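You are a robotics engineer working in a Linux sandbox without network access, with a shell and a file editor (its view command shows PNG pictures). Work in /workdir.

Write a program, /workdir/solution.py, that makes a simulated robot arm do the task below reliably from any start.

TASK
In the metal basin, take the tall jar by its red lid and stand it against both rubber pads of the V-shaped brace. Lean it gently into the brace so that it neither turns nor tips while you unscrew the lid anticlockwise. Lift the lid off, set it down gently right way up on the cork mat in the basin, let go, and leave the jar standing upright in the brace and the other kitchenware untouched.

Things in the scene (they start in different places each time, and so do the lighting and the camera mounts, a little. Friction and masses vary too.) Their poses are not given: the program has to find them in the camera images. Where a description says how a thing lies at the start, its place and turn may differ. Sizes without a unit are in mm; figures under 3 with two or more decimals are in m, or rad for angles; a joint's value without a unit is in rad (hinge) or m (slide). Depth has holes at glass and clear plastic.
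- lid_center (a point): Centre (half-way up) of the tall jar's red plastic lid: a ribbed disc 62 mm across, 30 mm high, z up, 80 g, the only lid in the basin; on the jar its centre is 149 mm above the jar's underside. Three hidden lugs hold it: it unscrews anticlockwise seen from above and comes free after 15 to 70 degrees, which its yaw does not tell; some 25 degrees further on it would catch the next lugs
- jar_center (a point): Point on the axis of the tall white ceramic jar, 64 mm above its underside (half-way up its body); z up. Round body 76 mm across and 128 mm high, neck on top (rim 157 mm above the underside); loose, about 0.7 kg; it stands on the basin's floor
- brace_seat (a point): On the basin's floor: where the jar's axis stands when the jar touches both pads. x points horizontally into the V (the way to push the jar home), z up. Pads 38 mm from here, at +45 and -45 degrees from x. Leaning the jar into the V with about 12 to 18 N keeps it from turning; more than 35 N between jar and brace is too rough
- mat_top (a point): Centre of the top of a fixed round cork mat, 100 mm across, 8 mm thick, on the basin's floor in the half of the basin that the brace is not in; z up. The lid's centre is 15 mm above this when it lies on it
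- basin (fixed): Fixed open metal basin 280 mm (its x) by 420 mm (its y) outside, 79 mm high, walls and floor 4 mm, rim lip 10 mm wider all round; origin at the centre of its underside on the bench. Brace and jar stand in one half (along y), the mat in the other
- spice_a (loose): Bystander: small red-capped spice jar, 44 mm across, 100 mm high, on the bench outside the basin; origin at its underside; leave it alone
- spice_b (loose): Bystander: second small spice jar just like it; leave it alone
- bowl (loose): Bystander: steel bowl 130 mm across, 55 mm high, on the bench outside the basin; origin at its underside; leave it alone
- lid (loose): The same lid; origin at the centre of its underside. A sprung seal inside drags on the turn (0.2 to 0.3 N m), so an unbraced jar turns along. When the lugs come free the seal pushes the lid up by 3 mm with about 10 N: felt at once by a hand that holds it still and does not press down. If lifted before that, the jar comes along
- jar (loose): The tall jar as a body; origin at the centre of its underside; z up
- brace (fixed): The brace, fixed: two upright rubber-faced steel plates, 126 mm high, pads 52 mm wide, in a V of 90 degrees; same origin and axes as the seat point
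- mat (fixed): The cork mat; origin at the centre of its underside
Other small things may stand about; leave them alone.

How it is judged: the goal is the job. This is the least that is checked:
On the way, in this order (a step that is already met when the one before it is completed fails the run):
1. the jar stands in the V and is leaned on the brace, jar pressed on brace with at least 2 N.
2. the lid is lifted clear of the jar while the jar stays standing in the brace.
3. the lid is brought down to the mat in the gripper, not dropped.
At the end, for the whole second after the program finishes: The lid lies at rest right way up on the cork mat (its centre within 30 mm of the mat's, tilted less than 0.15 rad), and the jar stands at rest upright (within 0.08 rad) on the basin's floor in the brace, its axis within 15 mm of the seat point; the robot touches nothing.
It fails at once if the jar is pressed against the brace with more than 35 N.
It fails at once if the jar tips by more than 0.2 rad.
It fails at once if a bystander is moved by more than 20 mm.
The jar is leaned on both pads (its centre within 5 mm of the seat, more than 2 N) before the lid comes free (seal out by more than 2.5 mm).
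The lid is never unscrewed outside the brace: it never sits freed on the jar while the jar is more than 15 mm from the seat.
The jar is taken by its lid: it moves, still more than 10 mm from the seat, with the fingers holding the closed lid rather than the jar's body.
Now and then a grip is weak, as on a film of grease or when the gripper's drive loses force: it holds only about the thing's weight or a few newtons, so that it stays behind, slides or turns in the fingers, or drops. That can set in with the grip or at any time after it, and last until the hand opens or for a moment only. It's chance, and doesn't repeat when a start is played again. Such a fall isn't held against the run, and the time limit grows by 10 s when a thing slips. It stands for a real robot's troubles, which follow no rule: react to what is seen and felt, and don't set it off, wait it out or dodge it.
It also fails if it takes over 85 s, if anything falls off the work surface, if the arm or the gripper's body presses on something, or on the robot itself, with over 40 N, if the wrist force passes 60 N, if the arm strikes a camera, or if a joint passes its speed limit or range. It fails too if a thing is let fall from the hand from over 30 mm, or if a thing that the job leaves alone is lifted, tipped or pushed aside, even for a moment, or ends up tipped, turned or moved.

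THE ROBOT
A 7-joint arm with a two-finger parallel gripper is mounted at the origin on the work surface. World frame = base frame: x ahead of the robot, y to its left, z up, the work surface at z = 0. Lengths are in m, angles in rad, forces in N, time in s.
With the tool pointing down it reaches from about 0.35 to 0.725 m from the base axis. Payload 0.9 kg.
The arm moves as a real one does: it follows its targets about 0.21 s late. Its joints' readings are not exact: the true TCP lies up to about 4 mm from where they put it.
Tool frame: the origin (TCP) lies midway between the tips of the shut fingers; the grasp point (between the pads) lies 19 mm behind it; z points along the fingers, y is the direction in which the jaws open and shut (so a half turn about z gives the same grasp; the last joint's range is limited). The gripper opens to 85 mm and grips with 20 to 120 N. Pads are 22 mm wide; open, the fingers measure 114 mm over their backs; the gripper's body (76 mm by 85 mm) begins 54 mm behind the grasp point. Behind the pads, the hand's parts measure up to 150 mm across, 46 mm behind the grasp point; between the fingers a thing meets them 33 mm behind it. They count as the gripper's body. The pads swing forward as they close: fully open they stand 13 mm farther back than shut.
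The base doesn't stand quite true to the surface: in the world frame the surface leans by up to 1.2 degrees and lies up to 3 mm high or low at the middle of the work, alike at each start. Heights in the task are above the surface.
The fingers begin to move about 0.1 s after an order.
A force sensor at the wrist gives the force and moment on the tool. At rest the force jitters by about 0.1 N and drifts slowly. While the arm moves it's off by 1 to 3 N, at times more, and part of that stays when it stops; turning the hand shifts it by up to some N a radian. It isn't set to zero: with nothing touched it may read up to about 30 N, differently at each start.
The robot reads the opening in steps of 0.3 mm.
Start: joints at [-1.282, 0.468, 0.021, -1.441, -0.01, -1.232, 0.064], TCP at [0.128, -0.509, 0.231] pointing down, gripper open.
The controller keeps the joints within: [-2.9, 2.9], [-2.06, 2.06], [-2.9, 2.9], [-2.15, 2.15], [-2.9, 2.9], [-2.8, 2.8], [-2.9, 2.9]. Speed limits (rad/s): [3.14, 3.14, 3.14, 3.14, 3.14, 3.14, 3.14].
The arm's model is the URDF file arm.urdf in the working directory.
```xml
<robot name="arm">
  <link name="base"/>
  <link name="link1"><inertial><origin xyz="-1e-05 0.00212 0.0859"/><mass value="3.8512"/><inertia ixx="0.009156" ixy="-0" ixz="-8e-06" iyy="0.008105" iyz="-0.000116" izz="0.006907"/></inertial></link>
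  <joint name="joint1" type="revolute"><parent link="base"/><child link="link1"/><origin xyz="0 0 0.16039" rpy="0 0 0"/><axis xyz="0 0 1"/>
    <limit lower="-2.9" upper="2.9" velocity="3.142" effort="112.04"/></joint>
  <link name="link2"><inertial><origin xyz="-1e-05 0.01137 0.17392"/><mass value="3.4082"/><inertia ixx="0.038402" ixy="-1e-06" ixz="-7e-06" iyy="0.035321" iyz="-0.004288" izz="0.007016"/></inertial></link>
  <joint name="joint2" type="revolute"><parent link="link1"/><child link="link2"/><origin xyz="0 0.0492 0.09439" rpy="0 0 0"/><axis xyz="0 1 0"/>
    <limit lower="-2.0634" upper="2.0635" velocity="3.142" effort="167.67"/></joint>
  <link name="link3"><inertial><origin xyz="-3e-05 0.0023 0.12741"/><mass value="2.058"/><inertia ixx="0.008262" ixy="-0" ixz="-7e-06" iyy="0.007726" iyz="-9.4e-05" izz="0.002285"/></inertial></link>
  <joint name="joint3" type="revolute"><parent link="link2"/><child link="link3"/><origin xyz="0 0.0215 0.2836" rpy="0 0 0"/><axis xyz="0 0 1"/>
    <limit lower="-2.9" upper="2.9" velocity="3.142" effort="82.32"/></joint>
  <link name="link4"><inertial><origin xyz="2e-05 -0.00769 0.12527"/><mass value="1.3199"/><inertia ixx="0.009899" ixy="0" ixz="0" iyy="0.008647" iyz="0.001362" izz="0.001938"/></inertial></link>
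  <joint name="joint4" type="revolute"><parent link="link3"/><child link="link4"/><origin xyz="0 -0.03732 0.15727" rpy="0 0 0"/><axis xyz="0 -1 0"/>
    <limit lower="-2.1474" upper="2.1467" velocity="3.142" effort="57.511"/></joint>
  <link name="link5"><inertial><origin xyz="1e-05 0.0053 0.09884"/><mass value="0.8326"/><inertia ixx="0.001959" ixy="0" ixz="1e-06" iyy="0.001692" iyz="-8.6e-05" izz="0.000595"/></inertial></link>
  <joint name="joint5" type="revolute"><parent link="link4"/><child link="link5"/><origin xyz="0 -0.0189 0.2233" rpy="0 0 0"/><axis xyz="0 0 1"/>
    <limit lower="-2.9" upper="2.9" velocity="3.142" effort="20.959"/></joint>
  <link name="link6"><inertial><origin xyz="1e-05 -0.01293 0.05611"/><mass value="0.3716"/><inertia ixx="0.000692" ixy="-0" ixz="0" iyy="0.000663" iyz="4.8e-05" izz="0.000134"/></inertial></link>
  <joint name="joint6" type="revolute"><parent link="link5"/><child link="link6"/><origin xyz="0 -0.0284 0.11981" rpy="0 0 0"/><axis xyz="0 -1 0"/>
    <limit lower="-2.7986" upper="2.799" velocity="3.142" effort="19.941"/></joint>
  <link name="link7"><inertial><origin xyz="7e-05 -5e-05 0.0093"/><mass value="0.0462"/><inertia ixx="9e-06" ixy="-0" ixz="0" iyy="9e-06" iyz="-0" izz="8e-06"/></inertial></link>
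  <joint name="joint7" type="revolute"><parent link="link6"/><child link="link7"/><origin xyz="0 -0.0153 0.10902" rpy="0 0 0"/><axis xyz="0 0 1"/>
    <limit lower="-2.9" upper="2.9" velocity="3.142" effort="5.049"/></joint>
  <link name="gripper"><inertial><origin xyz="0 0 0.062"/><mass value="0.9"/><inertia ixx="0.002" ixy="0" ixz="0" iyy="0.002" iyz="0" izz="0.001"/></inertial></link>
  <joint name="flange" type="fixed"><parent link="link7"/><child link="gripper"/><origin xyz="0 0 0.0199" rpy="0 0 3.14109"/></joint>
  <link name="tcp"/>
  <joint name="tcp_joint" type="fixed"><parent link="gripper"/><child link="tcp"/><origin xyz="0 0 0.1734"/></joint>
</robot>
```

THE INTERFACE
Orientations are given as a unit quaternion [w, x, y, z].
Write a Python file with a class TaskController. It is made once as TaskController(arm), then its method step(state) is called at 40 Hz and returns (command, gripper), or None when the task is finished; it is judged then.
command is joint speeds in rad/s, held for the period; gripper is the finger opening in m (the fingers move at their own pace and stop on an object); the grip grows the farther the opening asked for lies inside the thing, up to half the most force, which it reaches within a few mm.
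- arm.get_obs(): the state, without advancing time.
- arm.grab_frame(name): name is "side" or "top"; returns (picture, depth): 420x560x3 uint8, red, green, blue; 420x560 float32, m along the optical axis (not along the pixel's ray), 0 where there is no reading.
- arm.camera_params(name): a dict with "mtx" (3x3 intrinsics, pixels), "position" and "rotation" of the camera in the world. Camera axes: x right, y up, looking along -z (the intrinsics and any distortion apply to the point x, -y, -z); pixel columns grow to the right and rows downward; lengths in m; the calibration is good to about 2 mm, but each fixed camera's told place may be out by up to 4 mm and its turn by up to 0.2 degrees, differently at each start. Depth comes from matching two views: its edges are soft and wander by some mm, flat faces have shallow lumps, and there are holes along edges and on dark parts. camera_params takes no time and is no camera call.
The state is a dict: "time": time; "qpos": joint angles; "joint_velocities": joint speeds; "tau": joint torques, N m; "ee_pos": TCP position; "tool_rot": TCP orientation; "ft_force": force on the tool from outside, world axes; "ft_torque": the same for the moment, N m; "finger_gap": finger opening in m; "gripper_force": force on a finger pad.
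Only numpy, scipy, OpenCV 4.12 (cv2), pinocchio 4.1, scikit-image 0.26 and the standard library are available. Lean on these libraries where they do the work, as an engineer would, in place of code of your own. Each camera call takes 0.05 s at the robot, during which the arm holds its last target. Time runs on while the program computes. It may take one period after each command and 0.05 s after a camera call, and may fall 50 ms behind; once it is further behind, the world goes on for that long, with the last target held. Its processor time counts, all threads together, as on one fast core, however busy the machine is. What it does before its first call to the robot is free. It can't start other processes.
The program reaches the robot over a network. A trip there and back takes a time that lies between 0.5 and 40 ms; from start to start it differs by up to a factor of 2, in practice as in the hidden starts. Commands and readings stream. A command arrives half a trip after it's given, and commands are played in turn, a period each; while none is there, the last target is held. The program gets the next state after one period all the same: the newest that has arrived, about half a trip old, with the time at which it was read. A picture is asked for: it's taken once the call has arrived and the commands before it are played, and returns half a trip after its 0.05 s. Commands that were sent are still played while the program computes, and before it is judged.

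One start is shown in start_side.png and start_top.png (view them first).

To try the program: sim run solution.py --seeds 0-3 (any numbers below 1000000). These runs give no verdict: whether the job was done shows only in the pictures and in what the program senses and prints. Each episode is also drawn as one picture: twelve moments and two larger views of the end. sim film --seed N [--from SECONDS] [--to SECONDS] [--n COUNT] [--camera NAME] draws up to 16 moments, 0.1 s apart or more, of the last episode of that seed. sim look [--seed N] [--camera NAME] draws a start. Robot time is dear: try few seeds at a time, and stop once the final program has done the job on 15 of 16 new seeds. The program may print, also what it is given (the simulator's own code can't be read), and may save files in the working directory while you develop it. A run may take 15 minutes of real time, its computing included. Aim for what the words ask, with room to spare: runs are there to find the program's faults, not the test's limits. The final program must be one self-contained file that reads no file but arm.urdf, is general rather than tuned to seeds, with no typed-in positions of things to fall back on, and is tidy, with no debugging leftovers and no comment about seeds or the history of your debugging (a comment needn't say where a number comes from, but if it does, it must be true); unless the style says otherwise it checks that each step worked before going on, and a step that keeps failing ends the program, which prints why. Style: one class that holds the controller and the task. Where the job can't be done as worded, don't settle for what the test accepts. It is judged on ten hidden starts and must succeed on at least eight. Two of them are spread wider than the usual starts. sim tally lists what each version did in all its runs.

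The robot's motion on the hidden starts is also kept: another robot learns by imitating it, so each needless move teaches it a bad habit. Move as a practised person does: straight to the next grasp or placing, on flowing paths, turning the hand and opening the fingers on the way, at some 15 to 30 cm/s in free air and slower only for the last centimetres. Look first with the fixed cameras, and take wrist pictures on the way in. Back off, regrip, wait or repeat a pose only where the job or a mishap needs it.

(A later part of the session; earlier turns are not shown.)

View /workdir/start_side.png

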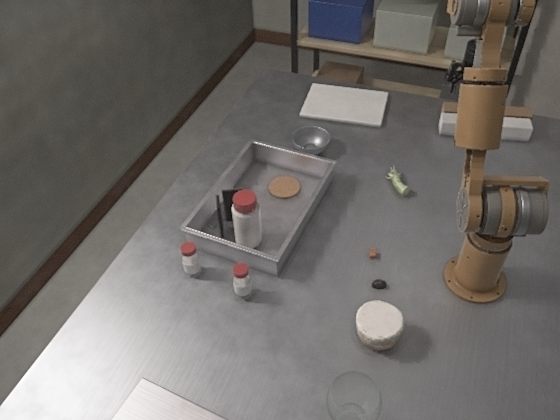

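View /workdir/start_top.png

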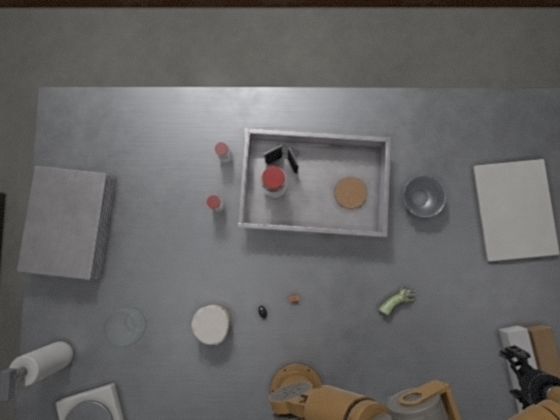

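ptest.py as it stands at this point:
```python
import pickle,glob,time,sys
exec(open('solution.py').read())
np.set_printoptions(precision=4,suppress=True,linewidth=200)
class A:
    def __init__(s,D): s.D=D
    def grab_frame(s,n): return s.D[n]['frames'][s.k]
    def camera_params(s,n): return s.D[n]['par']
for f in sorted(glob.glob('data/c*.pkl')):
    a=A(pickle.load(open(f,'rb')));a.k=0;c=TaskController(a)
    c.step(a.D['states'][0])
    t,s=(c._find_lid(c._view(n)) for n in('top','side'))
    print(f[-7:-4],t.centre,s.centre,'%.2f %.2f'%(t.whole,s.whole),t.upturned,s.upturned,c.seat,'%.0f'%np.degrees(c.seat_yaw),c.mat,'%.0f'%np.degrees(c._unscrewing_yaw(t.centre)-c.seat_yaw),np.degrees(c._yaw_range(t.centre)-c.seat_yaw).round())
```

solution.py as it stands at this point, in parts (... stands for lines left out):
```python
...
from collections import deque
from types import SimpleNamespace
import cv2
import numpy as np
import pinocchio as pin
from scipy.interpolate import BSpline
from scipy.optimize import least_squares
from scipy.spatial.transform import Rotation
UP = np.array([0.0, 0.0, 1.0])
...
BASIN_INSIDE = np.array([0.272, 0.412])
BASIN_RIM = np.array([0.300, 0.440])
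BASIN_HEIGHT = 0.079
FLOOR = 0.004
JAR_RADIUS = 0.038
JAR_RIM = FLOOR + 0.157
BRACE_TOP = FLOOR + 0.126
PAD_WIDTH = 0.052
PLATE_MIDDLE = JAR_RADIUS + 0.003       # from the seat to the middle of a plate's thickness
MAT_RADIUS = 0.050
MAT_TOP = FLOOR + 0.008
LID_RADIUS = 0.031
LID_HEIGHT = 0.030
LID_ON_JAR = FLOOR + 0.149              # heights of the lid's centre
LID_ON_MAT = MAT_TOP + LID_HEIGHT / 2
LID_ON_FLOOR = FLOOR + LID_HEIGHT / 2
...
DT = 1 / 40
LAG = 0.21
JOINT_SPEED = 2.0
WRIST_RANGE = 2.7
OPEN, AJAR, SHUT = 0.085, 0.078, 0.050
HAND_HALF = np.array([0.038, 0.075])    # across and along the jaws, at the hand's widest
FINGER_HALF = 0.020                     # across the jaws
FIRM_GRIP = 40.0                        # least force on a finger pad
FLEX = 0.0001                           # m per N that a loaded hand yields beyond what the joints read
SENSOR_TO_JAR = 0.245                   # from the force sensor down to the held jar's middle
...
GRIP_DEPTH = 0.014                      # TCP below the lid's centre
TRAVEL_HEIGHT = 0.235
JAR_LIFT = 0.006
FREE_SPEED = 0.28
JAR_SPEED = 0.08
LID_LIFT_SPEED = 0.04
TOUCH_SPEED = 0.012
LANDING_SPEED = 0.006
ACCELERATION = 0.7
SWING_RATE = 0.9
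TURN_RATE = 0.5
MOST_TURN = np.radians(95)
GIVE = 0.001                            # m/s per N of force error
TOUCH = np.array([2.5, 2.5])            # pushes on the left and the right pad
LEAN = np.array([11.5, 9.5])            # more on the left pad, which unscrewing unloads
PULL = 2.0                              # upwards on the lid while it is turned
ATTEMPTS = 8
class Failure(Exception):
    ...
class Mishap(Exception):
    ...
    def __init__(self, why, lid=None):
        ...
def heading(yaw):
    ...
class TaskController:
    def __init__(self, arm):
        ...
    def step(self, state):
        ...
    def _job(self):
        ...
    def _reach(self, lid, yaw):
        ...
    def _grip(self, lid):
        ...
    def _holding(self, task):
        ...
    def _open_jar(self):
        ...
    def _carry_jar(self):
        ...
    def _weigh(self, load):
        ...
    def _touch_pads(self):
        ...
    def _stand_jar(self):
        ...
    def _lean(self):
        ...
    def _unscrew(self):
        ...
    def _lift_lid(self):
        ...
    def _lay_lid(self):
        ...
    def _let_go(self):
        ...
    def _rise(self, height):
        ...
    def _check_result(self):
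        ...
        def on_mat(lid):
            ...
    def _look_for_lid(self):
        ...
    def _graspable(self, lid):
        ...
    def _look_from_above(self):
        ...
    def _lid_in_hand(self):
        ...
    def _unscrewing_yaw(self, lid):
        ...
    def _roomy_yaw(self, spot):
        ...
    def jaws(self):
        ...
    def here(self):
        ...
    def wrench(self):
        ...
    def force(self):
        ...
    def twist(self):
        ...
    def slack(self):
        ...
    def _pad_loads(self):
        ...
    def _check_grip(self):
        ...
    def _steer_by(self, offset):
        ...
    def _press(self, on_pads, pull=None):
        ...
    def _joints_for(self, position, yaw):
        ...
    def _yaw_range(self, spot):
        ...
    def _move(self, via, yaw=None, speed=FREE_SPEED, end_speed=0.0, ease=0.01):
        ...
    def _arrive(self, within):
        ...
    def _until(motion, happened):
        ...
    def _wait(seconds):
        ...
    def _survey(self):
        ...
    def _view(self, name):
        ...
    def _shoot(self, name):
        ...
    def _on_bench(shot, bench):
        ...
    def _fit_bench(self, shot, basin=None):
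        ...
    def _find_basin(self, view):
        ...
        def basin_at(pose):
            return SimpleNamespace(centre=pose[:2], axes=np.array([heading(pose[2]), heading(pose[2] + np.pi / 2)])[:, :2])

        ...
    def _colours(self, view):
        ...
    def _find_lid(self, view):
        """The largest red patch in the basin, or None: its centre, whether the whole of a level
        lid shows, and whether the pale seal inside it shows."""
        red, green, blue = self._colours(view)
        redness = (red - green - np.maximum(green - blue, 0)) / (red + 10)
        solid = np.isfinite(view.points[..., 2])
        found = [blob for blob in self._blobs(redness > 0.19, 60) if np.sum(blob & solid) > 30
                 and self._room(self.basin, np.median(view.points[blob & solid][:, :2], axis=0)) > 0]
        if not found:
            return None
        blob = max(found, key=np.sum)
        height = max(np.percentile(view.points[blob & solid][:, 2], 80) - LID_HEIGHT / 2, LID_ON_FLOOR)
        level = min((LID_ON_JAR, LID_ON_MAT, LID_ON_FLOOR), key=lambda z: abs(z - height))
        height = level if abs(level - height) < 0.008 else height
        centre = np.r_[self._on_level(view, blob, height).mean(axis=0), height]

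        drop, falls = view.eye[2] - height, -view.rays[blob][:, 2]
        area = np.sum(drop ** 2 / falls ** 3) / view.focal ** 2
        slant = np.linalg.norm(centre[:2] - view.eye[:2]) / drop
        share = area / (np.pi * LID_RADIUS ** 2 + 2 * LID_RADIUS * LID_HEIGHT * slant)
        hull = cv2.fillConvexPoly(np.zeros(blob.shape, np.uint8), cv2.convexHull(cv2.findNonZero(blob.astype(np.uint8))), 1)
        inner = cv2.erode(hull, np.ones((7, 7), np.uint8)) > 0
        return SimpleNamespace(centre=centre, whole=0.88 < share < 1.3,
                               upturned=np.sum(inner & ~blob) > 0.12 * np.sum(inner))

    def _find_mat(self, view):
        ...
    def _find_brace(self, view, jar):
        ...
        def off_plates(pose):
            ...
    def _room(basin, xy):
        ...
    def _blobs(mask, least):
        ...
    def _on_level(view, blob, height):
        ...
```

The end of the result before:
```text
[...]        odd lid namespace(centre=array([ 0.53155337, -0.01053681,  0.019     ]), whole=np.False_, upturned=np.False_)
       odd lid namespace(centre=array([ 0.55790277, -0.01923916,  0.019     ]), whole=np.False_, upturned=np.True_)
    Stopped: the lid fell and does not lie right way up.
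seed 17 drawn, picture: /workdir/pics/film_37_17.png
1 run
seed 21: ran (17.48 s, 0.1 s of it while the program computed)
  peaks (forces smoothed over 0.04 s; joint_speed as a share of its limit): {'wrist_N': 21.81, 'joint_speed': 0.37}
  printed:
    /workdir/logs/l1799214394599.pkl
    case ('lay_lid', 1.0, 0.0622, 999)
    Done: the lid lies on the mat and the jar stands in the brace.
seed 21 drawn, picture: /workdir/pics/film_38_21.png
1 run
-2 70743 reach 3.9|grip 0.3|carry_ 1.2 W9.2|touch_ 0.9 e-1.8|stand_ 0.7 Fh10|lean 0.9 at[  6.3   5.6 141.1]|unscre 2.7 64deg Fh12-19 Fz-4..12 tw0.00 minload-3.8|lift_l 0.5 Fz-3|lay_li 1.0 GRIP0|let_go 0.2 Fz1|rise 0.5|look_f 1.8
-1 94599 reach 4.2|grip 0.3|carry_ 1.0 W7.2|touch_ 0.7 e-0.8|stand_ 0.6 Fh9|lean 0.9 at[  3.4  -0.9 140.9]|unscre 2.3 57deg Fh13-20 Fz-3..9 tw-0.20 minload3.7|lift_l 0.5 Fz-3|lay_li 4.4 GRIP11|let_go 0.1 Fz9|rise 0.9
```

```bash
cd /workdir; sed -n 1,420p solution.py; awk 'length>120{print FILENAME": "FNR}' solution.py
```

```text
"""Stand a jar in a V-shaped brace, unscrew its lid and lay the lid on a cork mat.

The fixed cameras find things to a few millimetres; the wrist's force sensor does the rest.
Positions are in the bench frame (z is the height above the bench); units are m, rad, N and s.
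The task is written as generators in which each `yield` lasts one control period.
"""
from collections import deque
from types import SimpleNamespace

import cv2
import numpy as np
import pinocchio as pin
from scipy.interpolate import BSpline
from scipy.optimize import least_squares
from scipy.spatial.transform import Rotation

UP = np.array([0.0, 0.0, 1.0])

# The things
BASIN_INSIDE = np.array([0.272, 0.412])
BASIN_RIM = np.array([0.300, 0.440])
BASIN_HEIGHT = 0.079
FLOOR = 0.004
JAR_RADIUS = 0.038
JAR_RIM = FLOOR + 0.157
BRACE_TOP = FLOOR + 0.126
PAD_WIDTH = 0.052
PLATE_MIDDLE = JAR_RADIUS + 0.003       # from the seat to the middle of a plate's thickness
MAT_RADIUS = 0.050
MAT_TOP = FLOOR + 0.008
LID_RADIUS = 0.031
LID_HEIGHT = 0.030
LID_ON_JAR = FLOOR + 0.149              # heights of the lid's centre
LID_ON_MAT = MAT_TOP + LID_HEIGHT / 2
LID_ON_FLOOR = FLOOR + LID_HEIGHT / 2

# The robot
DT = 1 / 40
LAG = 0.21
JOINT_SPEED = 2.0
WRIST_RANGE = 2.7
OPEN, AJAR, SHUT = 0.085, 0.078, 0.050
HAND_HALF = np.array([0.038, 0.075])    # across and along the jaws, at the hand's widest
FINGER_HALF = 0.020                     # across the jaws
FIRM_GRIP = 40.0                        # least force on a finger pad
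FLEX = 0.0001                           # m per N that a loaded hand yields beyond what the joints read
SENSOR_TO_JAR = 0.245                   # from the force sensor down to the held jar's middle

# The motion
GRIP_DEPTH = 0.014                      # TCP below the lid's centre
TRAVEL_HEIGHT = 0.235
JAR_LIFT = 0.006
FREE_SPEED = 0.28
JAR_SPEED = 0.08
LID_LIFT_SPEED = 0.04
TOUCH_SPEED = 0.012
LANDING_SPEED = 0.006
ACCELERATION = 0.7
SWING_RATE = 0.9
TURN_RATE = 0.5
MOST_TURN = np.radians(95)
GIVE = 0.001                            # m/s per N of force error
TOUCH = np.array([2.5, 2.5])            # pushes on the left and the right pad
LEAN = np.array([11.5, 9.5])            # more on the left pad, which unscrewing unloads
PULL = 2.0                              # upwards on the lid while it is turned
ATTEMPTS = 8


class Failure(Exception):
    """The job cannot go on."""


class Mishap(Exception):
    """A step did not work and needs a new grip. `lid` is where the lid is, if that is known."""

    def __init__(self, why, lid=None):
        super().__init__(why)
        self.lid = lid


def heading(yaw):
    return np.array([np.cos(yaw), np.sin(yaw), 0.0])


class TaskController:
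    def __init__(self, arm):
        self.arm = arm
        self.model = pin.buildModelFromUrdf("arm.urdf")
        self.data = self.model.createData()
        self.tcp = self.model.getFrameId("tcp")
        self.lowest_q = self.model.lowerPositionLimit + 0.05
        self.highest_q = self.model.upperPositionLimit - 0.05
        self.highest_q[3] = -0.2    # the elbow stays bent
        self.readings = deque(maxlen=12)
        self.grips = deque(maxlen=12)
        self.zero = np.zeros(6)
        self.opening = OPEN
        self.speed = 0.0
        self.yaw = 0.0
        self.offset = 0.0       # of the held lid's axis from the TCP, across the jaws
        self.seated = False     # the jar stands against both pads
        self.freed = False      # the lid's lugs were felt to come free
        self.job = self._job()

    def step(self, state):
        self.state = state
        self.readings.append(np.r_[state["ft_force"], state["ft_torque"]])
        self.grips.append(state["gripper_force"])
        try:
            next(self.job)
        except StopIteration:
            print("Done: the lid lies on the mat and the jar stands in the brace.")
            return None
        except Failure as why:
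            print(f"Stopped: {why}.")
            return None
        tcp = self.goal - self.offset * heading(self.yaw + np.pi / 2)
        speeds = (self._joints_for(tcp, self.yaw) - self.q) / DT
        speeds /= max(1.0, abs(speeds).max() / JOINT_SPEED)
        self.q = self.q + speeds * DT
        return speeds, self.opening

    # ---------------------------------------------------------------- the task

    def _job(self):
        lid = self._survey()
        self.q, self.goal, self.yaw = np.array(self.state["qpos"]), self.here, self.jaws
        for _ in range(ATTEMPTS):
            try:
                on_jar = lid[2] > BRACE_TOP
                if not on_jar:
                    yaw = self._roomy_yaw(lid)
                else:
                    yaw = self.yaw if self.freed else self._unscrewing_yaw(lid)
                yield from self._reach(lid, yaw)
                yield from self._grip(lid)
                if on_jar:
                    yield from self._holding(self._open_jar())
                yield from self._holding(self._lay_lid())
                yield from self._let_go()
                yield from self._rise(BRACE_TOP)
                yield from self._check_result()
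                return
            except Mishap as mishap:
                print(f"At {self.state['time']:.1f} s: {mishap}.")
                yield from self._let_go()
                lid = mishap.lid
                if lid is None:
                    lid = yield from self._look_for_lid()
        raise Failure(f"{ATTEMPTS} grips in a row went wrong")

    def _reach(self, lid, yaw):
        """Sweep over everything and come down around the lid, unless the fingers are around it already."""
        via = [lid - GRIP_DEPTH * UP]
        if np.linalg.norm(self.goal - via[0]) > 0.025:
            above = np.r_[lid[:2], TRAVEL_HEIGHT]
            back = np.r_[self.goal[:2] - lid[:2], 0]
            bend = above + back * 0.2 / max(np.linalg.norm(back), 0.4)
            via = [bend, above, np.r_[lid[:2], LID_ON_JAR + LID_HEIGHT / 2], *via]
        self.opening = OPEN
        yield from self._move(via, yaw, ease=0.15)
        yield from self._arrive(0.003)

    def _grip(self, lid):
        """Close on the lid, zeroing the force sensor before the fingers get there."""
        self.opening = SHUT
        yield from self._wait(0.125)
        self.zero = np.mean(list(self.readings)[-6:], axis=0)
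        yield from self._until(self._wait(0.6), lambda: not self.slack)
        self.grip_height, self.grip_yaw, self.lid_height = self.here[2], self.yaw, lid[2]
        if abs(self.state["finger_gap"] - 2 * LID_RADIUS) > 0.005:
            raise Mishap("the fingers did not close on the lid")

    def _holding(self, task):
        """Run the task for as long as the lid stays between the fingers."""
        if (yield from self._until(task, lambda: self.state["finger_gap"] < SHUT + 0.004 or max(self.grips) < 0.3)):
            raise Mishap("the lid slipped out of the fingers")

    def _open_jar(self):
        """Seat the jar unless it is seated, and take the lid off."""
        if not self.seated:
            yield from self._carry_jar()
            yield from self._touch_pads()
            yield from self._stand_jar()
        for _ in range(3):
            if not self.freed:
                yield from self._lean()
                yield from self._unscrew()
            if (yield from self._lift_lid()):
                return
            print(f"At {self.state['time']:.1f} s: the jar comes along, so the lid needs more turning.")
            self.freed = False
            yield from self._stand_jar()
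        raise Mishap("the lid does not come off", self._lid_in_hand())

    def _carry_jar(self):
        """Carry the jar just clear of the floor to the mouth of the V, weighing it on the way."""
        lid = self._lid_in_hand()
        self.goal[2] = self.grip_height + JAR_LIFT
        yield from self._until(self._wait(0.8), lambda: self.force[2] < -3.5 or self.slack)
        if self.force[2] >= -3.5:
            raise Mishap("the jar stayed behind", lid)
        into = heading(self.seat_yaw)
        mouth = np.r_[self.seat, self.goal[2]] - 0.005 * into
        lined_up = mouth - into * max((mouth - self.goal) @ into, 0) / 2
        loads = []
        for _ in self._move([lined_up, mouth], speed=JAR_SPEED, end_speed=TOUCH_SPEED):
            loads.append(self.readings[-1] - self.zero)
            if self.slack or len(loads) > 4 and np.mean(loads[-4:], axis=0)[2] > -2:
                moved = np.linalg.norm(self.here[:2] - lid[:2]) > 0.003
                raise Mishap("the jar slides in the fingers", None if moved else lid)
            yield
        self._weigh(np.median(loads, axis=0))

    def _weigh(self, load):
        """The hanging jar's moment tells how far beside the TCP its axis lies."""
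        self.weight = -load[2]
        lever = np.cross(load[3:], UP) / self.weight + SENSOR_TO_JAR * self.bench.rotation[:, 2]
        self._steer_by(np.clip(lever @ heading(self.yaw + np.pi / 2), -0.011, 0.011))

    def _touch_pads(self):
        """Creep towards each pad until it is felt."""
        touched = np.zeros(2, bool)
        for _ in self._wait(3.0):
            self._check_grip()
            loads = self._pad_loads()
            fresh = (loads > 1.8) & ~touched
            touched |= fresh
            self.goal = self.goal - (0.8 * LAG * TOUCH_SPEED * fresh) @ self.pads
            if touched.all():
                self.speed = 0.0
                return
            self.goal = self.goal + DT * np.where(touched, GIVE * (TOUCH - loads), TOUCH_SPEED) @ self.pads
            yield
        raise Mishap("the jar was not felt to touch both pads")

    def _stand_jar(self):
        """Let the jar down along the pads until the floor bears it."""
        for _ in self._wait(3.0):
            self._check_grip()
            if self.force[2] > 4 or self.force[2] > -3 and self.here[2] < self.grip_height + 0.002:
                return
            self._press(TOUCH)
            self.goal[2] -= DT * (0.03 if self.goal[2] > self.grip_height - 0.0015 else 0.005)
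            yield
        raise Mishap("the floor was not felt under the jar")

    def _lean(self):
        """Build up the lean until both pads bear, without pressing down."""
        start = self.here[:2]
        for _ in self._wait(3.0):
            self._check_grip()
            if np.linalg.norm(self.here[:2] - start) > 0.008:
                break
            if (LEAN + self.pads @ self.force).max() < 2.5 and self._pad_loads().min() > 4 and self.force[2] < 3:
                if not self.seated:
                    self.seat, self.seated = start, True
                return
            self._press(LEAN, PULL / 2)
            yield
        self.seated = False
        raise Mishap("the jar does not lean firmly on both pads")

    def _unscrew(self):
        """Turn the lid about its own axis, leaning on, until the seal pushes it up into the yielding hand."""
        start, twist, lowest = self.jaws, self.twist, self.here[2]
        drag, pushes = 0.0, deque(maxlen=30)
        for _ in self._wait(8.0):
            if self.here[2] - lowest > 0.002:
                break
            self._check_grip()
            drag, lowest = max(drag, twist - self.twist), min(lowest, self.here[2])
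            pushes.append(self.force[2])
            if self.jaws - start > np.radians(15) and drag < 0.08:
                raise Mishap("the fingers turn without the lid", self._lid_in_hand())
            if self.yaw - self.grip_yaw > MOST_TURN or self.q[6] < -WRIST_RANGE - 0.05:
                raise Mishap("a full stroke did not free the lid", self._lid_in_hand())
            # Ease off while the lean is too hard, and stop turning while the lid pushes up.
            excess = np.linalg.norm(self.force[:2]) - np.linalg.norm(LEAN)
            pace = min(np.interp(excess, [2, 5], [1, 0.2]), np.interp(self.force[2], [4, 7], [1, 0]))
            self.yaw += DT * TURN_RATE * pace
            self._press(LEAN, PULL)
            yield
        else:
            raise Mishap("the lid is stuck", self._lid_in_hand())
        for _ in self._wait(LAG):
            pushes.append(self.force[2])
            self._press(LEAN, PULL)
            yield
        self.freed = max(pushes) > 2

    def _lift_lid(self):
        """Stop leaning and draw the lid straight up the neck. False if the jar comes along."""
        unloaded = np.r_[self.here[:2] + FLEX * self.force[:2], max(self.goal[2], self.grip_height) + 0.001]
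        yield from self._move([unloaded], speed=0.05, end_speed=0.02)
        heavy = 0
        while self.here[2] < self.grip_height + 0.012:
            heavy = heavy + 1 if self.force[2] < -max(0.75 * self.weight, 4.5) else 0
            if heavy > 6 or self.slack:
                self.goal[2], self.speed = self.here[2], 0.0
                if heavy > 6:
                    return False
                self.goal[2] = self.grip_height + 0.003
                yield from self._arrive(0.004)
                raise Mishap("the grip went slack", self._lid_in_hand())
            self._press(np.zeros(2))
            self.goal[2] = min(self.goal[2] + DT * LID_LIFT_SPEED, self.grip_height + 0.04)
            yield
        self.speed = LID_LIFT_SPEED
        return True

    def _lay_lid(self):
        """Carry the lid over to the mat and lower it until the mat bears it."""
        start, rest = self.goal, np.r_[self.mat, self.grip_height - self.lid_height + LID_ON_MAT]
        route = np.linspace(start[:2], self.mat, 21)
        passes_jar = np.linalg.norm(route - self.seat, axis=1).min() < 0.12
        top = max(JAR_RIM * passes_jar, start[2], rest[2] + 0.01) + 0.035
        via = [np.r_[start[:2], top - 0.02], np.r_[start[:2], top], np.r_[route[10], top],
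               np.r_[self.mat, top - 0.01], rest + 0.025 * UP, rest - 0.001 * UP]
        level, slid = None, False
        for _ in self._move(via, self._roomy_yaw(rest), end_speed=LANDING_SPEED, ease=0.3):
            # A lid that was held weakly may hang low in the fingers, so its last stretch goes by feel.
            slid |= self.slack
            if np.linalg.norm(self.goal[:2] - self.mat) < 0.002 and self.goal[2] < rest[2] + 0.028:
                if level is None:
                    level = np.median(self.readings, axis=0)[2] - self.zero[2]
                if slid or self.force[2] - level > 4.5:
                    self.goal[2] = min(self.here[2] - 0.001, rest[2] + 0.028)
                    break
            yield
        # The sensor is the noisier the faster the arm is still moving.
        while self.force[2] - level < (2.5 if self.here[2] - self.goal[2] < 0.008 else 5.0):
            if self.goal[2] < rest[2] - 0.015:
                raise Mishap("the mat was not felt under the lid")
            self.goal[2] -= DT * (TOUCH_SPEED if slid else LANDING_SPEED)
            yield

    def _let_go(self):
        """Stop, set the jar down if it hangs in the hand, and open the fingers."""
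        self.goal, self.yaw, self.speed = self.here, self.jaws, 0.0
        self._steer_by(0.0)
        if not self.seated and self.force[2] < -3.5:
            self.goal[2] = self.grip_height - 0.002
            yield from self._until(self._wait(0.6), lambda: self.force[2] > -3.5)
        self.opening = AJAR if self.goal[2] < BASIN_HEIGHT else OPEN
        yield from self._until(self._wait(1.0), lambda: self.state["finger_gap"] > 2 * LID_RADIUS + 0.003)

    def _rise(self, height):
        yield from self._move([np.r_[self.goal[:2], height]])
        yield from self._arrive(0.01)

    def _check_result(self):
        """See that the lid lies on the mat and the jar stands in the brace."""
        def on_mat(lid):
            return (lid is not None and not lid.upturned and np.linalg.norm(lid.centre[:2] - self.mat) < 0.022
                    and abs(lid.centre[2] - LID_ON_MAT) < 0.012)

        view = self._view("side")
        if not on_mat(self._find_lid(view)):
            view, lid = yield from self._look_from_above()
            if not on_mat(lid):
                raise Mishap("the lid does not lie on the mat", self._graspable(lid))
        heights = view.points[..., 2]
        seen = np.isfinite(heights)
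        at_seat = np.linalg.norm(self._on_level(view, seen, BRACE_TOP) - self.seat, axis=1) < 0.02
        if np.sum(heights[seen][at_seat] < BRACE_TOP - 0.02) > 0.5 * np.sum(at_seat):
            raise Failure("the lid is on the mat, but the jar does not stand in the brace")

    def _look_for_lid(self):
        """Get the hand out of the way and find the lid again, on the jar or wherever it fell."""
        yield from self._rise(TRAVEL_HEIGHT)
        lid = self._find_lid(self._view("side"))
        if lid is None or not lid.whole or lid.centre[2] < BRACE_TOP:
            _, lid = yield from self._look_from_above()
        return self._graspable(lid)

    def _graspable(self, lid):
        """The centre of a lid that was found again, if the job can go on from how it lies."""
        if lid.centre[2] > BRACE_TOP:
            self.seated &= bool(np.linalg.norm(lid.centre[:2] - self.seat) < 0.012)
            self.freed &= self.seated
        elif not self.seated:
            raise Failure("the jar has fallen over")
        elif lid.upturned or lid.centre[2] > LID_ON_MAT + 0.012:
            raise Failure("the lid fell and does not lie right way up")
        return lid.centre

    def _look_from_above(self):
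        """Swing the arm off the basin, and look with the top camera."""
        middle = np.arctan2(self.basin.centre[1], self.basin.centre[0])
        bearing = np.arctan2(self.goal[1], self.goal[0])
        aside = middle + np.copysign(0.65, bearing - middle)
        over = np.r_[self.goal[:2], TRAVEL_HEIGHT]
        yield from self._move([over, 0.48 * heading(aside) + TRAVEL_HEIGHT * UP], self.yaw + aside - bearing)
        yield from self._arrive(0.01)
        view = self._view("top")
        lid = self._find_lid(view)
        if lid is None:
            raise Failure("the lid is not to be seen in the basin")
        return view, lid

    def _lid_in_hand(self):
        """The centre of the lid on the standing jar, while the fingers are around it."""
        return np.r_[self.seat if self.seated else self.here[:2], self.lid_height]

    def _unscrewing_yaw(self, lid):
        """Jaws that swing through the leaning direction as the lid turns, within the wrist's range."""
        low, high = self._yaw_range(lid)
        yaws = self.seat_yaw - np.radians(30) + np.pi * np.arange(-3, 4)
        usable = np.clip(yaws, low, high - MOST_TURN)
        return usable[np.argmin(4 * abs(usable - yaws) + abs(usable - self.yaw))]

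    def _roomy_yaw(self, spot):
        """The least turn that keeps a hand down at the spot clear of the walls, the brace and the jar."""
        low, high = self._yaw_range(spot)
        yaws = self.yaw + np.radians(np.arange(-180, 181, 5))
        yaws = yaws[(yaws > low) & (yaws < high)]
        along = np.linspace(-PAD_WIDTH / 2, PAD_WIDTH / 2, 5)[:, None]
        tall = np.vstack([PLATE_MIDDLE * self.pads[0] + along * self.pads[1],
                          PLATE_MIDDLE * self.pads[1] + along * self.pads[0],
solution.py: 621
solution.py: 653
```

```bash
cd /workdir; python - <<'E'
s=open('solution.py').read()
def rep(a,b):
    global s
    assert s.count(a)==1,(a,s.count(a));s=s.replace(a,b)
rep("JAR_SPEED = 0.08","JAR_SPEED = 0.06")
rep("JAR_RIM = FLOOR + 0.157\n","JAR_RIM = FLOOR + 0.157\nJAR_WEIGHT = 7.6                        # with the lid; nominal, until it has been weighed\n")
rep("        self.seated = False     #","        self.weight = JAR_WEIGHT\n        self.seated = False     #")
rep("        self._weigh(np.median(loads, axis=0))","        if len(loads) * DT > 0.5:\n            self._weigh(np.median(loads, axis=0))")
rep('''            if self.here[2] - lowest > 0.002:
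                break
            self._check_grip()
            drag, lowest = max(drag, twist - self.twist), min(lowest, self.here[2])
            pushes.append(self.force[2])
            if self.jaws - start > np.radians(15) and drag < 0.08:
                raise Mishap("the fingers turn without the lid", self._lid_in_hand())
''','''            drag, lowest = max(drag, twist - self.twist), min(lowest, self.here[2])
            pushes.append(self.force[2])
            self.freed = max(pushes) > 4
            self._check_grip()
            # With no drag the lid is free already or turns in the fingers; lifting will tell which.
            if self.here[2] - lowest > 0.002 or self.jaws - start > np.radians(15) and drag < 0.08:
                break
''')
rep('''            pushes.append(self.force[2])
            self._press(LEAN, PULL)
            yield
        self.freed = max(pushes) > 2
''','''            self._press(LEAN, PULL)
            yield
''')
rep("self.seat) < 0.012)","self.seat) < 0.025)")
rep('''        level, slid = None, False
''','''        level, slid, high = None, False, False
''')
rep('''            # A lid that was held weakly may hang low in the fingers, so its last stretch goes by feel.
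            slid |= self.slack
            if np.linalg.norm(self.goal[:2] - self.mat) < 0.002 and self.goal[2] < rest[2] + 0.028:
''','''            # A lid that was held weakly may hang low in the fingers, so its last stretch goes by feel.
            slid |= self.slack
            high |= self.goal[2] > near
            if high and self.goal[2] < near:
''')
rep("min(self.here[2] - 0.001, rest[2] + 0.028)","min(self.here[2] - 0.001, near)")
rep("        level, slid, high","        near = rest[2] + 0.028\n        level, slid, high")
rep('''            return SimpleNamespace(centre=pose[:2], axes=np.array([heading(pose[2]), heading(pose[2] + np.pi / 2)])[:, :2])''','''            axes = np.array([heading(pose[2]), heading(pose[2] + np.pi / 2)])[:, :2]
            return SimpleNamespace(centre=pose[:2], axes=axes)''')
rep('''        hull = cv2.fillConvexPoly(np.zeros(blob.shape, np.uint8), cv2.convexHull(cv2.findNonZero(blob.astype(np.uint8))), 1)
''','''        pixels = blob.astype(np.uint8)
        hull = cv2.fillConvexPoly(pixels, cv2.convexHull(cv2.findNonZero(pixels)), 1)
''')
rep('''    def _rise(self, height):
''','''    def _rise(self, height):
        """Take the hand straight up."""
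''')
rep("        self.seated = False     #","        self.seated = False     #")
open('solution.py','w').write(s)
E
awk 'length>120{print FILENAME": "FNR}' solution.py; python ptest.py | head -2; sim run solution.py --seeds 100-107 | grep -v "printed:"
```

```text
c00 [ 0.5662 -0.1531  0.153 ] [ 0.5663 -0.1532  0.153 ] 1.00 1.00 False False [ 0.6154 -0.1307] 2 [0.687  0.0796] -210 [-259.   51.]
c01 [0.6064 0.0742 0.153 ] [0.6063 0.0743 0.153 ] 1.00 1.00 False False [0.6563 0.0377] -21 [ 0.6058 -0.1644] -210 [-214.   96.]
seed 100: ran (16.32 s, 0.12 s of it while the program computed)
  peaks (forces smoothed over 0.04 s; joint_speed as a share of its limit): {'wrist_N': 20.46, 'joint_speed': 0.28}
    Done: the lid lies on the mat and the jar stands in the brace.
seed 101: ran (16.4 s, 0.12 s of it while the program computed)
  peaks (forces smoothed over 0.04 s; joint_speed as a share of its limit): {'wrist_N': 17.65, 'joint_speed': 0.32}
    Done: the lid lies on the mat and the jar stands in the brace.
seed 102: ran (16.74 s, 0.12 s of it while the program computed)
  peaks (forces smoothed over 0.04 s; joint_speed as a share of its limit): {'wrist_N': 20.15, 'joint_speed': 0.35}
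    At 4.4 s: the jar stayed behind.
    Done: the lid lies on the mat and the jar stands in the brace.
seed 103: ran (16.28 s, 0.12 s of it while the program computed)
  peaks (forces smoothed over 0.04 s; joint_speed as a share of its limit): {'wrist_N': 19.49, 'joint_speed': 0.31}
    Done: the lid lies on the mat and the jar stands in the brace.
seed 104: ran (15.79 s, 0.09 s of it while the program computed)
  peaks (forces smoothed over 0.04 s; joint_speed as a share of its limit): {'wrist_N': 21.47, 'joint_speed': 0.39}
    Done: the lid lies on the mat and the jar stands in the brace.
seed 105: ran (16.33 s, 0.12 s of it while the program computed)
  peaks (forces smoothed over 0.04 s; joint_speed as a share of its limit): {'wrist_N': 20.93, 'joint_speed': 0.33}
    Done: the lid lies on the mat and the jar stands in the brace.
seed 106: ran (14.52 s, 0.12 s of it while the program computed)
  peaks (forces smoothed over 0.04 s; joint_speed as a share of its limit): {'wrist_N': 19.54, 'joint_speed': 0.4}
    Done: the lid lies on the mat and the jar stands in the brace.
seed 107: ran (14.67 s, 0.11 s of it while the program computed)
  peaks (forces smoothed over 0.04 s; joint_speed as a share of its limit): {'wrist_N': 21.75, 'joint_speed': 0.27}
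    Done: the lid lies on the mat and the jar stands in the brace.
seed 100 drawn, picture: /workdir/pics/film_46_100.png
seed 101 drawn, picture: /workdir/pics/film_46_101.png
seed 102 drawn, picture: /workdir/pics/film_46_102.png
seed 103 drawn, picture: /workdir/pics/film_46_103.png
seed 104 drawn, picture: /workdir/pics/film_46_104.png
seed 105 drawn, picture: /workdir/pics/film_46_105.png
seed 106 drawn, picture: /workdir/pics/film_46_106.png
seed 107 drawn, picture: /workdir/pics/film_46_107.png
8 run
```

```bash
cd /workdir; sim run solution.py --seeds 108-115 | grep -v -E "printed:|drawn"; python - <<'E'
import cv2,glob,numpy as np
for k,rng in enumerate((range(100,108),range(108,116))):
    t=[]
    for s in rng:
        im=cv2.imread(sorted(glob.glob(f'pics/film_*_{s}.png'))[-1])
        a=im[675+90:675+290,190:470];b=im[675+110:675+350,600+150:600+420]
        x=np.hstack([cv2.resize(a,(448,320),interpolation=cv2.INTER_CUBIC),cv2.resize(b,(360,320),interpolation=cv2.INTER_CUBIC)]);cv2.putText(x,str(s),(5,20),0,.7,(0,255,255),2);t.append(x)
    cv2.imwrite(f'pics/end{k}.png',np.vstack([np.hstack(t[i:i+2]) for i in range(0,8,2)]))
E
```

View /workdir/pics/end0.png

View /workdir/pics/end1.png

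```text
seed 108: ran (15.39 s, 0.14 s of it while the program computed)
  peaks (forces smoothed over 0.04 s; joint_speed as a share of its limit): {'wrist_N': 21.25, 'joint_speed': 0.31}
    Done: the lid lies on the mat and the jar stands in the brace.
seed 109: ran (15.79 s, 0.12 s of it while the program computed)
  peaks (forces smoothed over 0.04 s; joint_speed as a share of its limit): {'wrist_N': 20.56, 'joint_speed': 0.35}
    Done: the lid lies on the mat and the jar stands in the brace.
seed 110: ran (16.23 s, 0.12 s of it while the program computed)
  peaks (forces smoothed over 0.04 s; joint_speed as a share of its limit): {'wrist_N': 18.85, 'joint_speed': 0.29}
    Done: the lid lies on the mat and the jar stands in the brace.
seed 111: ran (16.03 s, 0.12 s of it while the program computed)
  peaks (forces smoothed over 0.04 s; joint_speed as a share of its limit): {'wrist_N': 22.68, 'joint_speed': 0.29}
    Done: the lid lies on the mat and the jar stands in the brace.
seed 112: ran (15.39 s, 0.09 s of it while the program computed)
  peaks (forces smoothed over 0.04 s; joint_speed as a share of its limit): {'wrist_N': 20.93, 'joint_speed': 0.38}
    Done: the lid lies on the mat and the jar stands in the brace.
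seed 113: ran (14.97 s, 0.15 s of it while the program computed)
  peaks (forces smoothed over 0.04 s; joint_speed as a share of its limit): {'wrist_N': 20.76, 'joint_speed': 0.39}
    Done: the lid lies on the mat and the jar stands in the brace.
seed 114: ran (15.36 s, 0.12 s of it while the program computed)
  peaks (forces smoothed over 0.04 s; joint_speed as a share of its limit): {'wrist_N': 19.0, 'joint_speed': 0.33}
    Done: the lid lies on the mat and the jar stands in the brace.
seed 115: ran (15.67 s, 0.11 s of it while the program computed)
  peaks (forces smoothed over 0.04 s; joint_speed as a share of its limit): {'wrist_N': 20.07, 'joint_speed': 0.33}
    Done: the lid lies on the mat and the jar stands in the brace.
8 run
```

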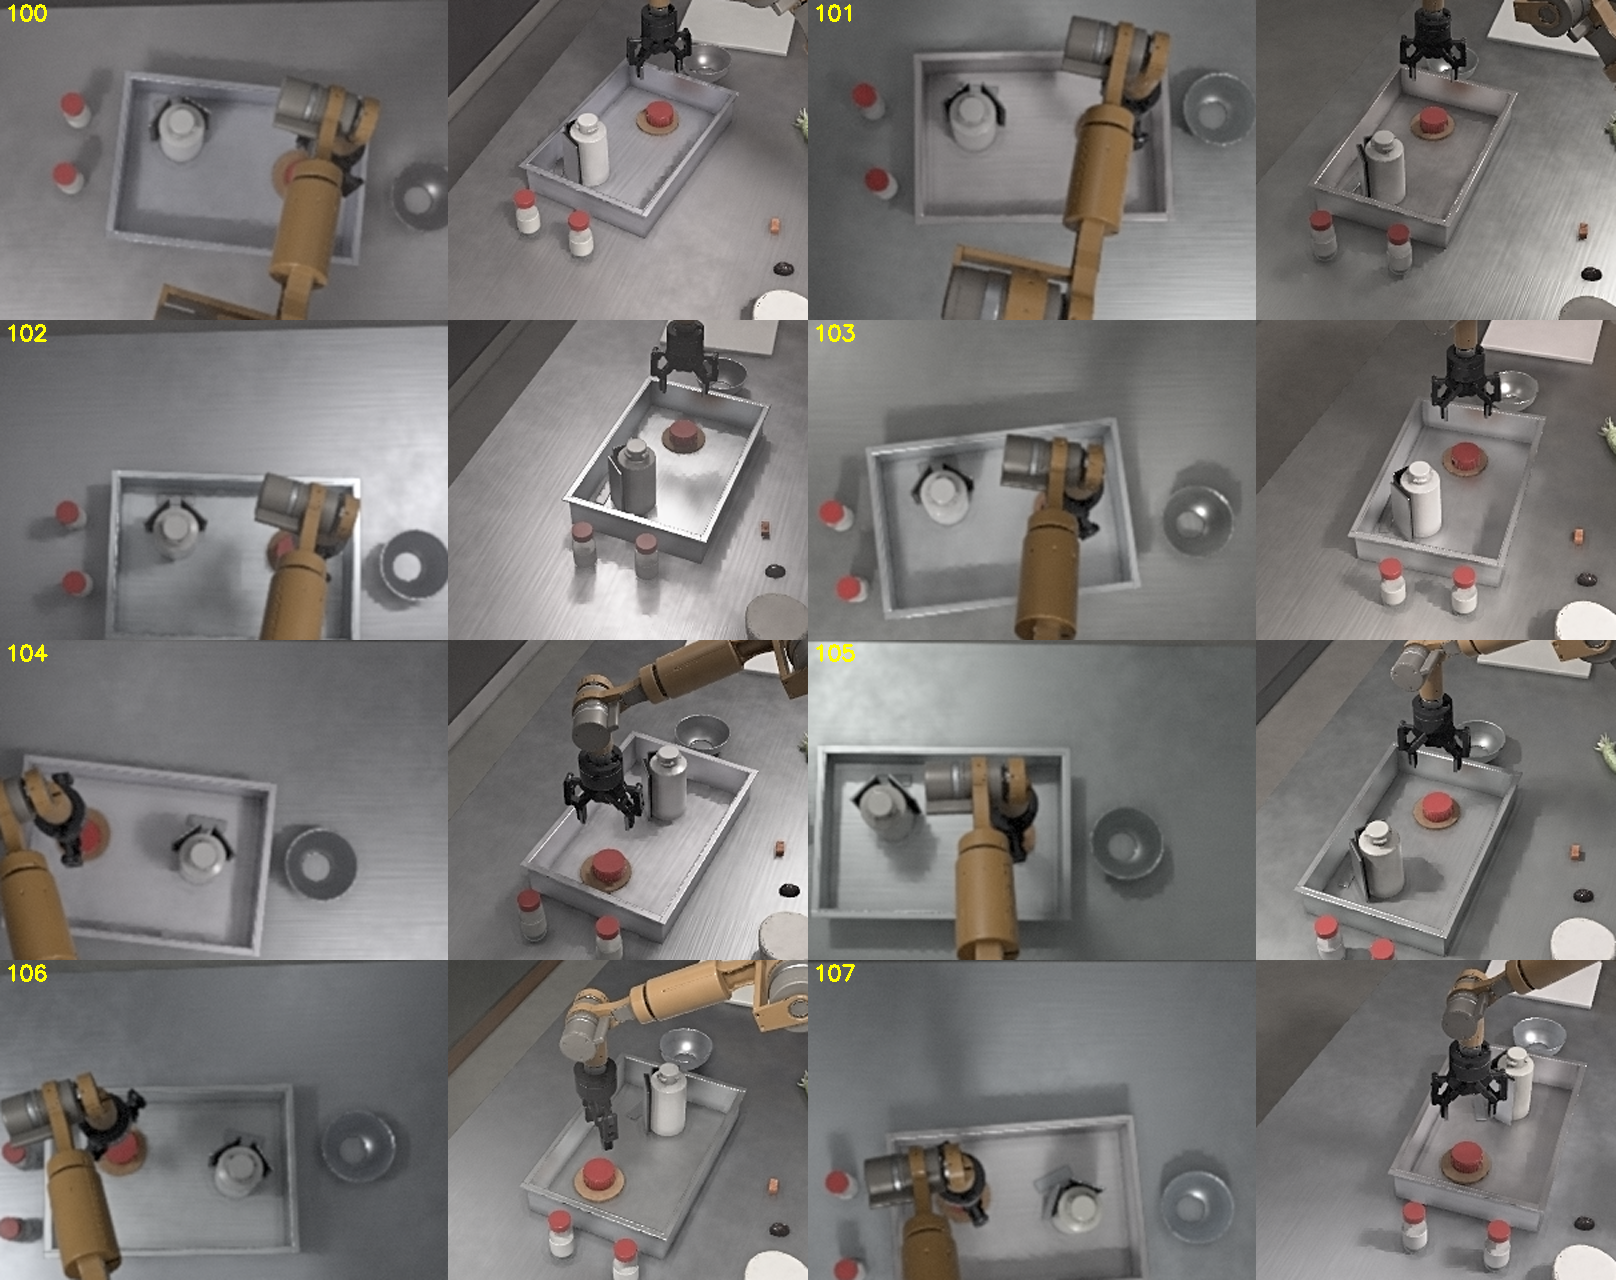

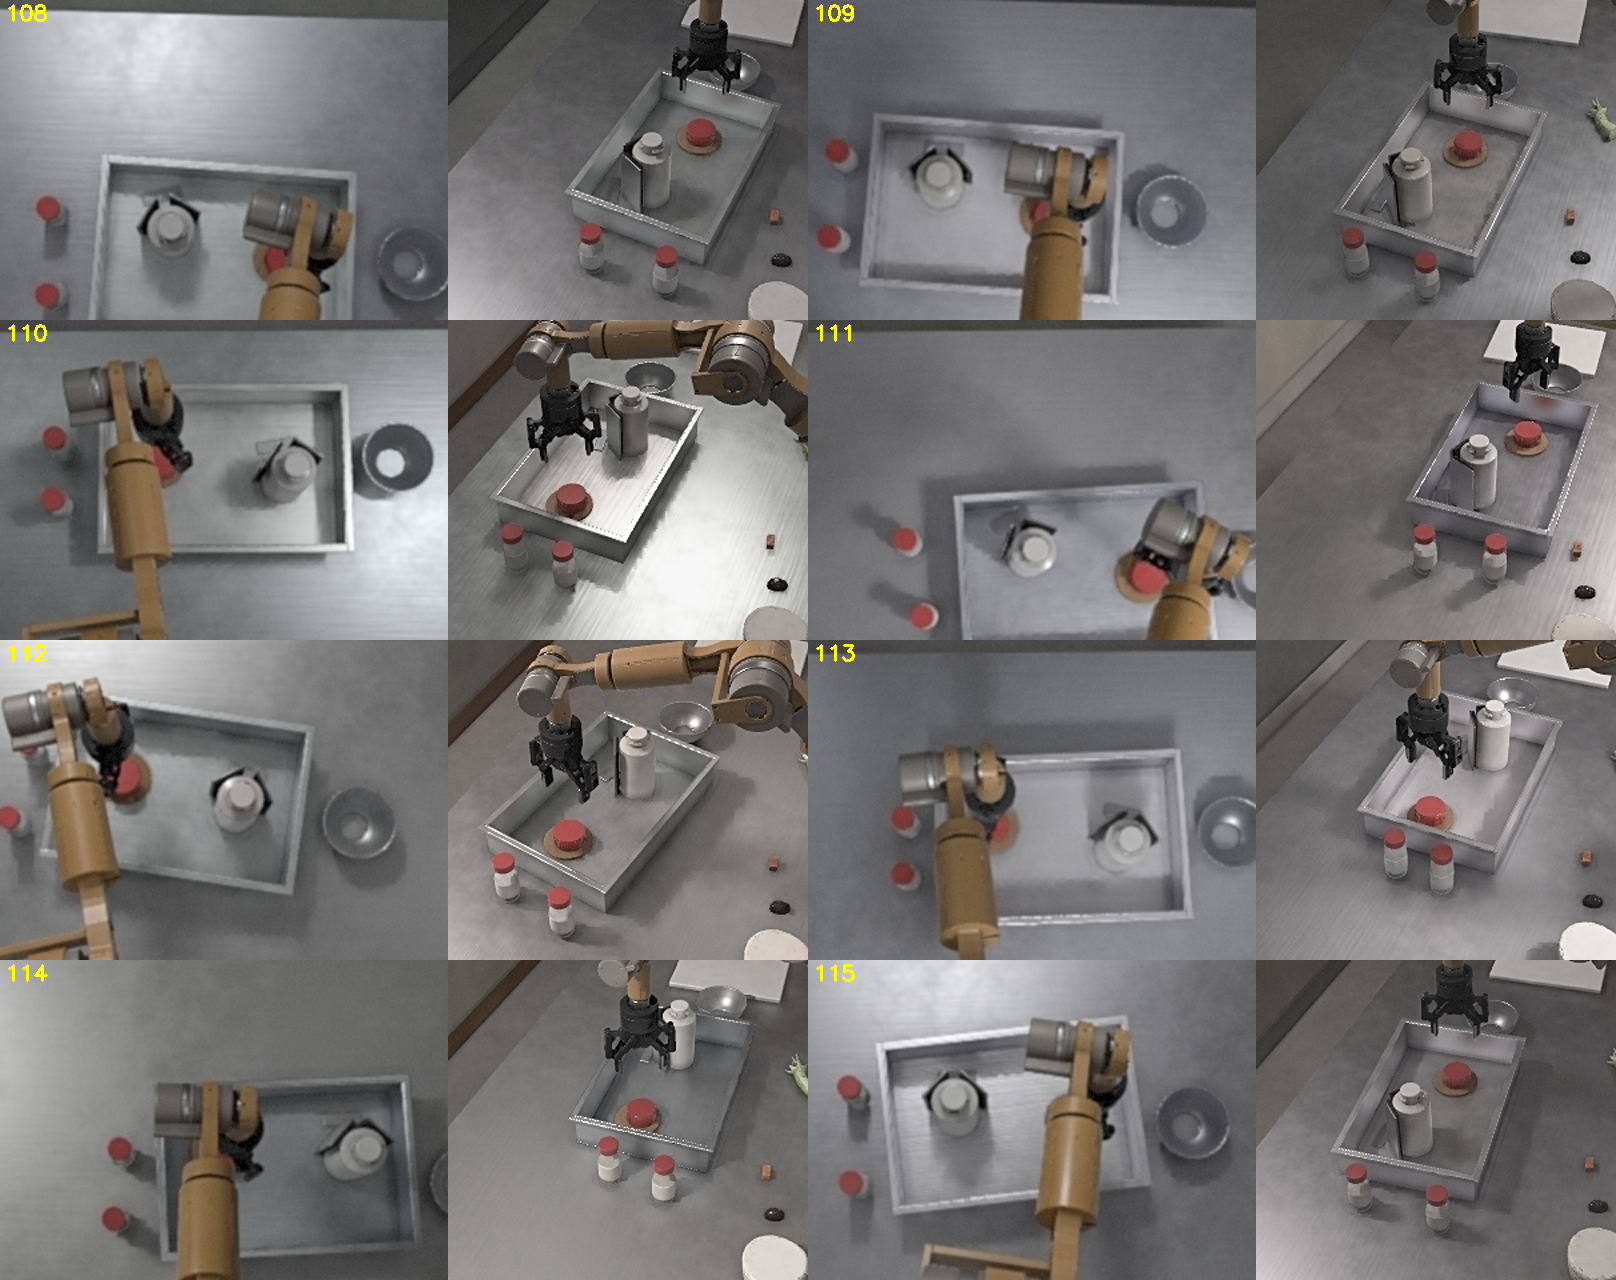

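```bash
cd /workdir; sim tally | tail -40; grep -n -i -E "seed|dbg|pickle|open\(" solution.py; wc -l solution.py
```

```text
version 1, cap.py: 12 runs, on seeds 0-11; peak wrist force 0 N, highest fall 0 mm, largest shift of a thing to be left alone 0 mm
version 2, exp.py: 1 runs, on seeds 1; peak wrist force 24 N, highest fall 0 mm, largest shift of a thing to be left alone 0 mm
version 3, dev.py: 1 runs, on seeds 2; peak wrist force 62 N, highest fall 22 mm, largest shift of a thing to be left alone 0 mm
version 4, dev.py: 2 runs, on seeds 2; peak wrist force 31 N, highest fall 0 mm, largest shift of a thing to be left alone 0 mm
version 5, dev.py: 1 runs, on seeds 2; peak wrist force 20 N, highest fall 0 mm, largest shift of a thing to be left alone 0 mm
version 6, dev.py: 6 runs, on seeds 3-8; peak wrist force 21 N, highest fall 0 mm, largest shift of a thing to be left alone 0 mm
version 7, dev.py: 5 runs, on seeds 5,9-12; peak wrist force 24 N, highest fall 0 mm, largest shift of a thing to be left alone 0 mm
version 8, devf.py: 4 runs, on seeds 13-16; peak wrist force 22 N, highest fall 156 mm, largest shift of a thing to be left alone 0 mm
version 9, devf.py: 4 runs, on seeds 17-20; peak wrist force 26 N, highest fall 124 mm, largest shift of a thing to be left alone 0 mm
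version 10, devf.py: 1 runs, on seeds 17; peak wrist force 20 N, highest fall 85 mm, largest shift of a thing to be left alone 0 mm
version 11, devf.py: 1 runs, on seeds 21; peak wrist force 22 N, highest fall 0 mm, largest shift of a thing to be left alone 0 mm
version 12, solution.py as it stands: 16 runs, on seeds 100-115; peak wrist force 23 N, highest fall 0 mm, largest shift of a thing to be left alone 0 mm
715 solution.py
```

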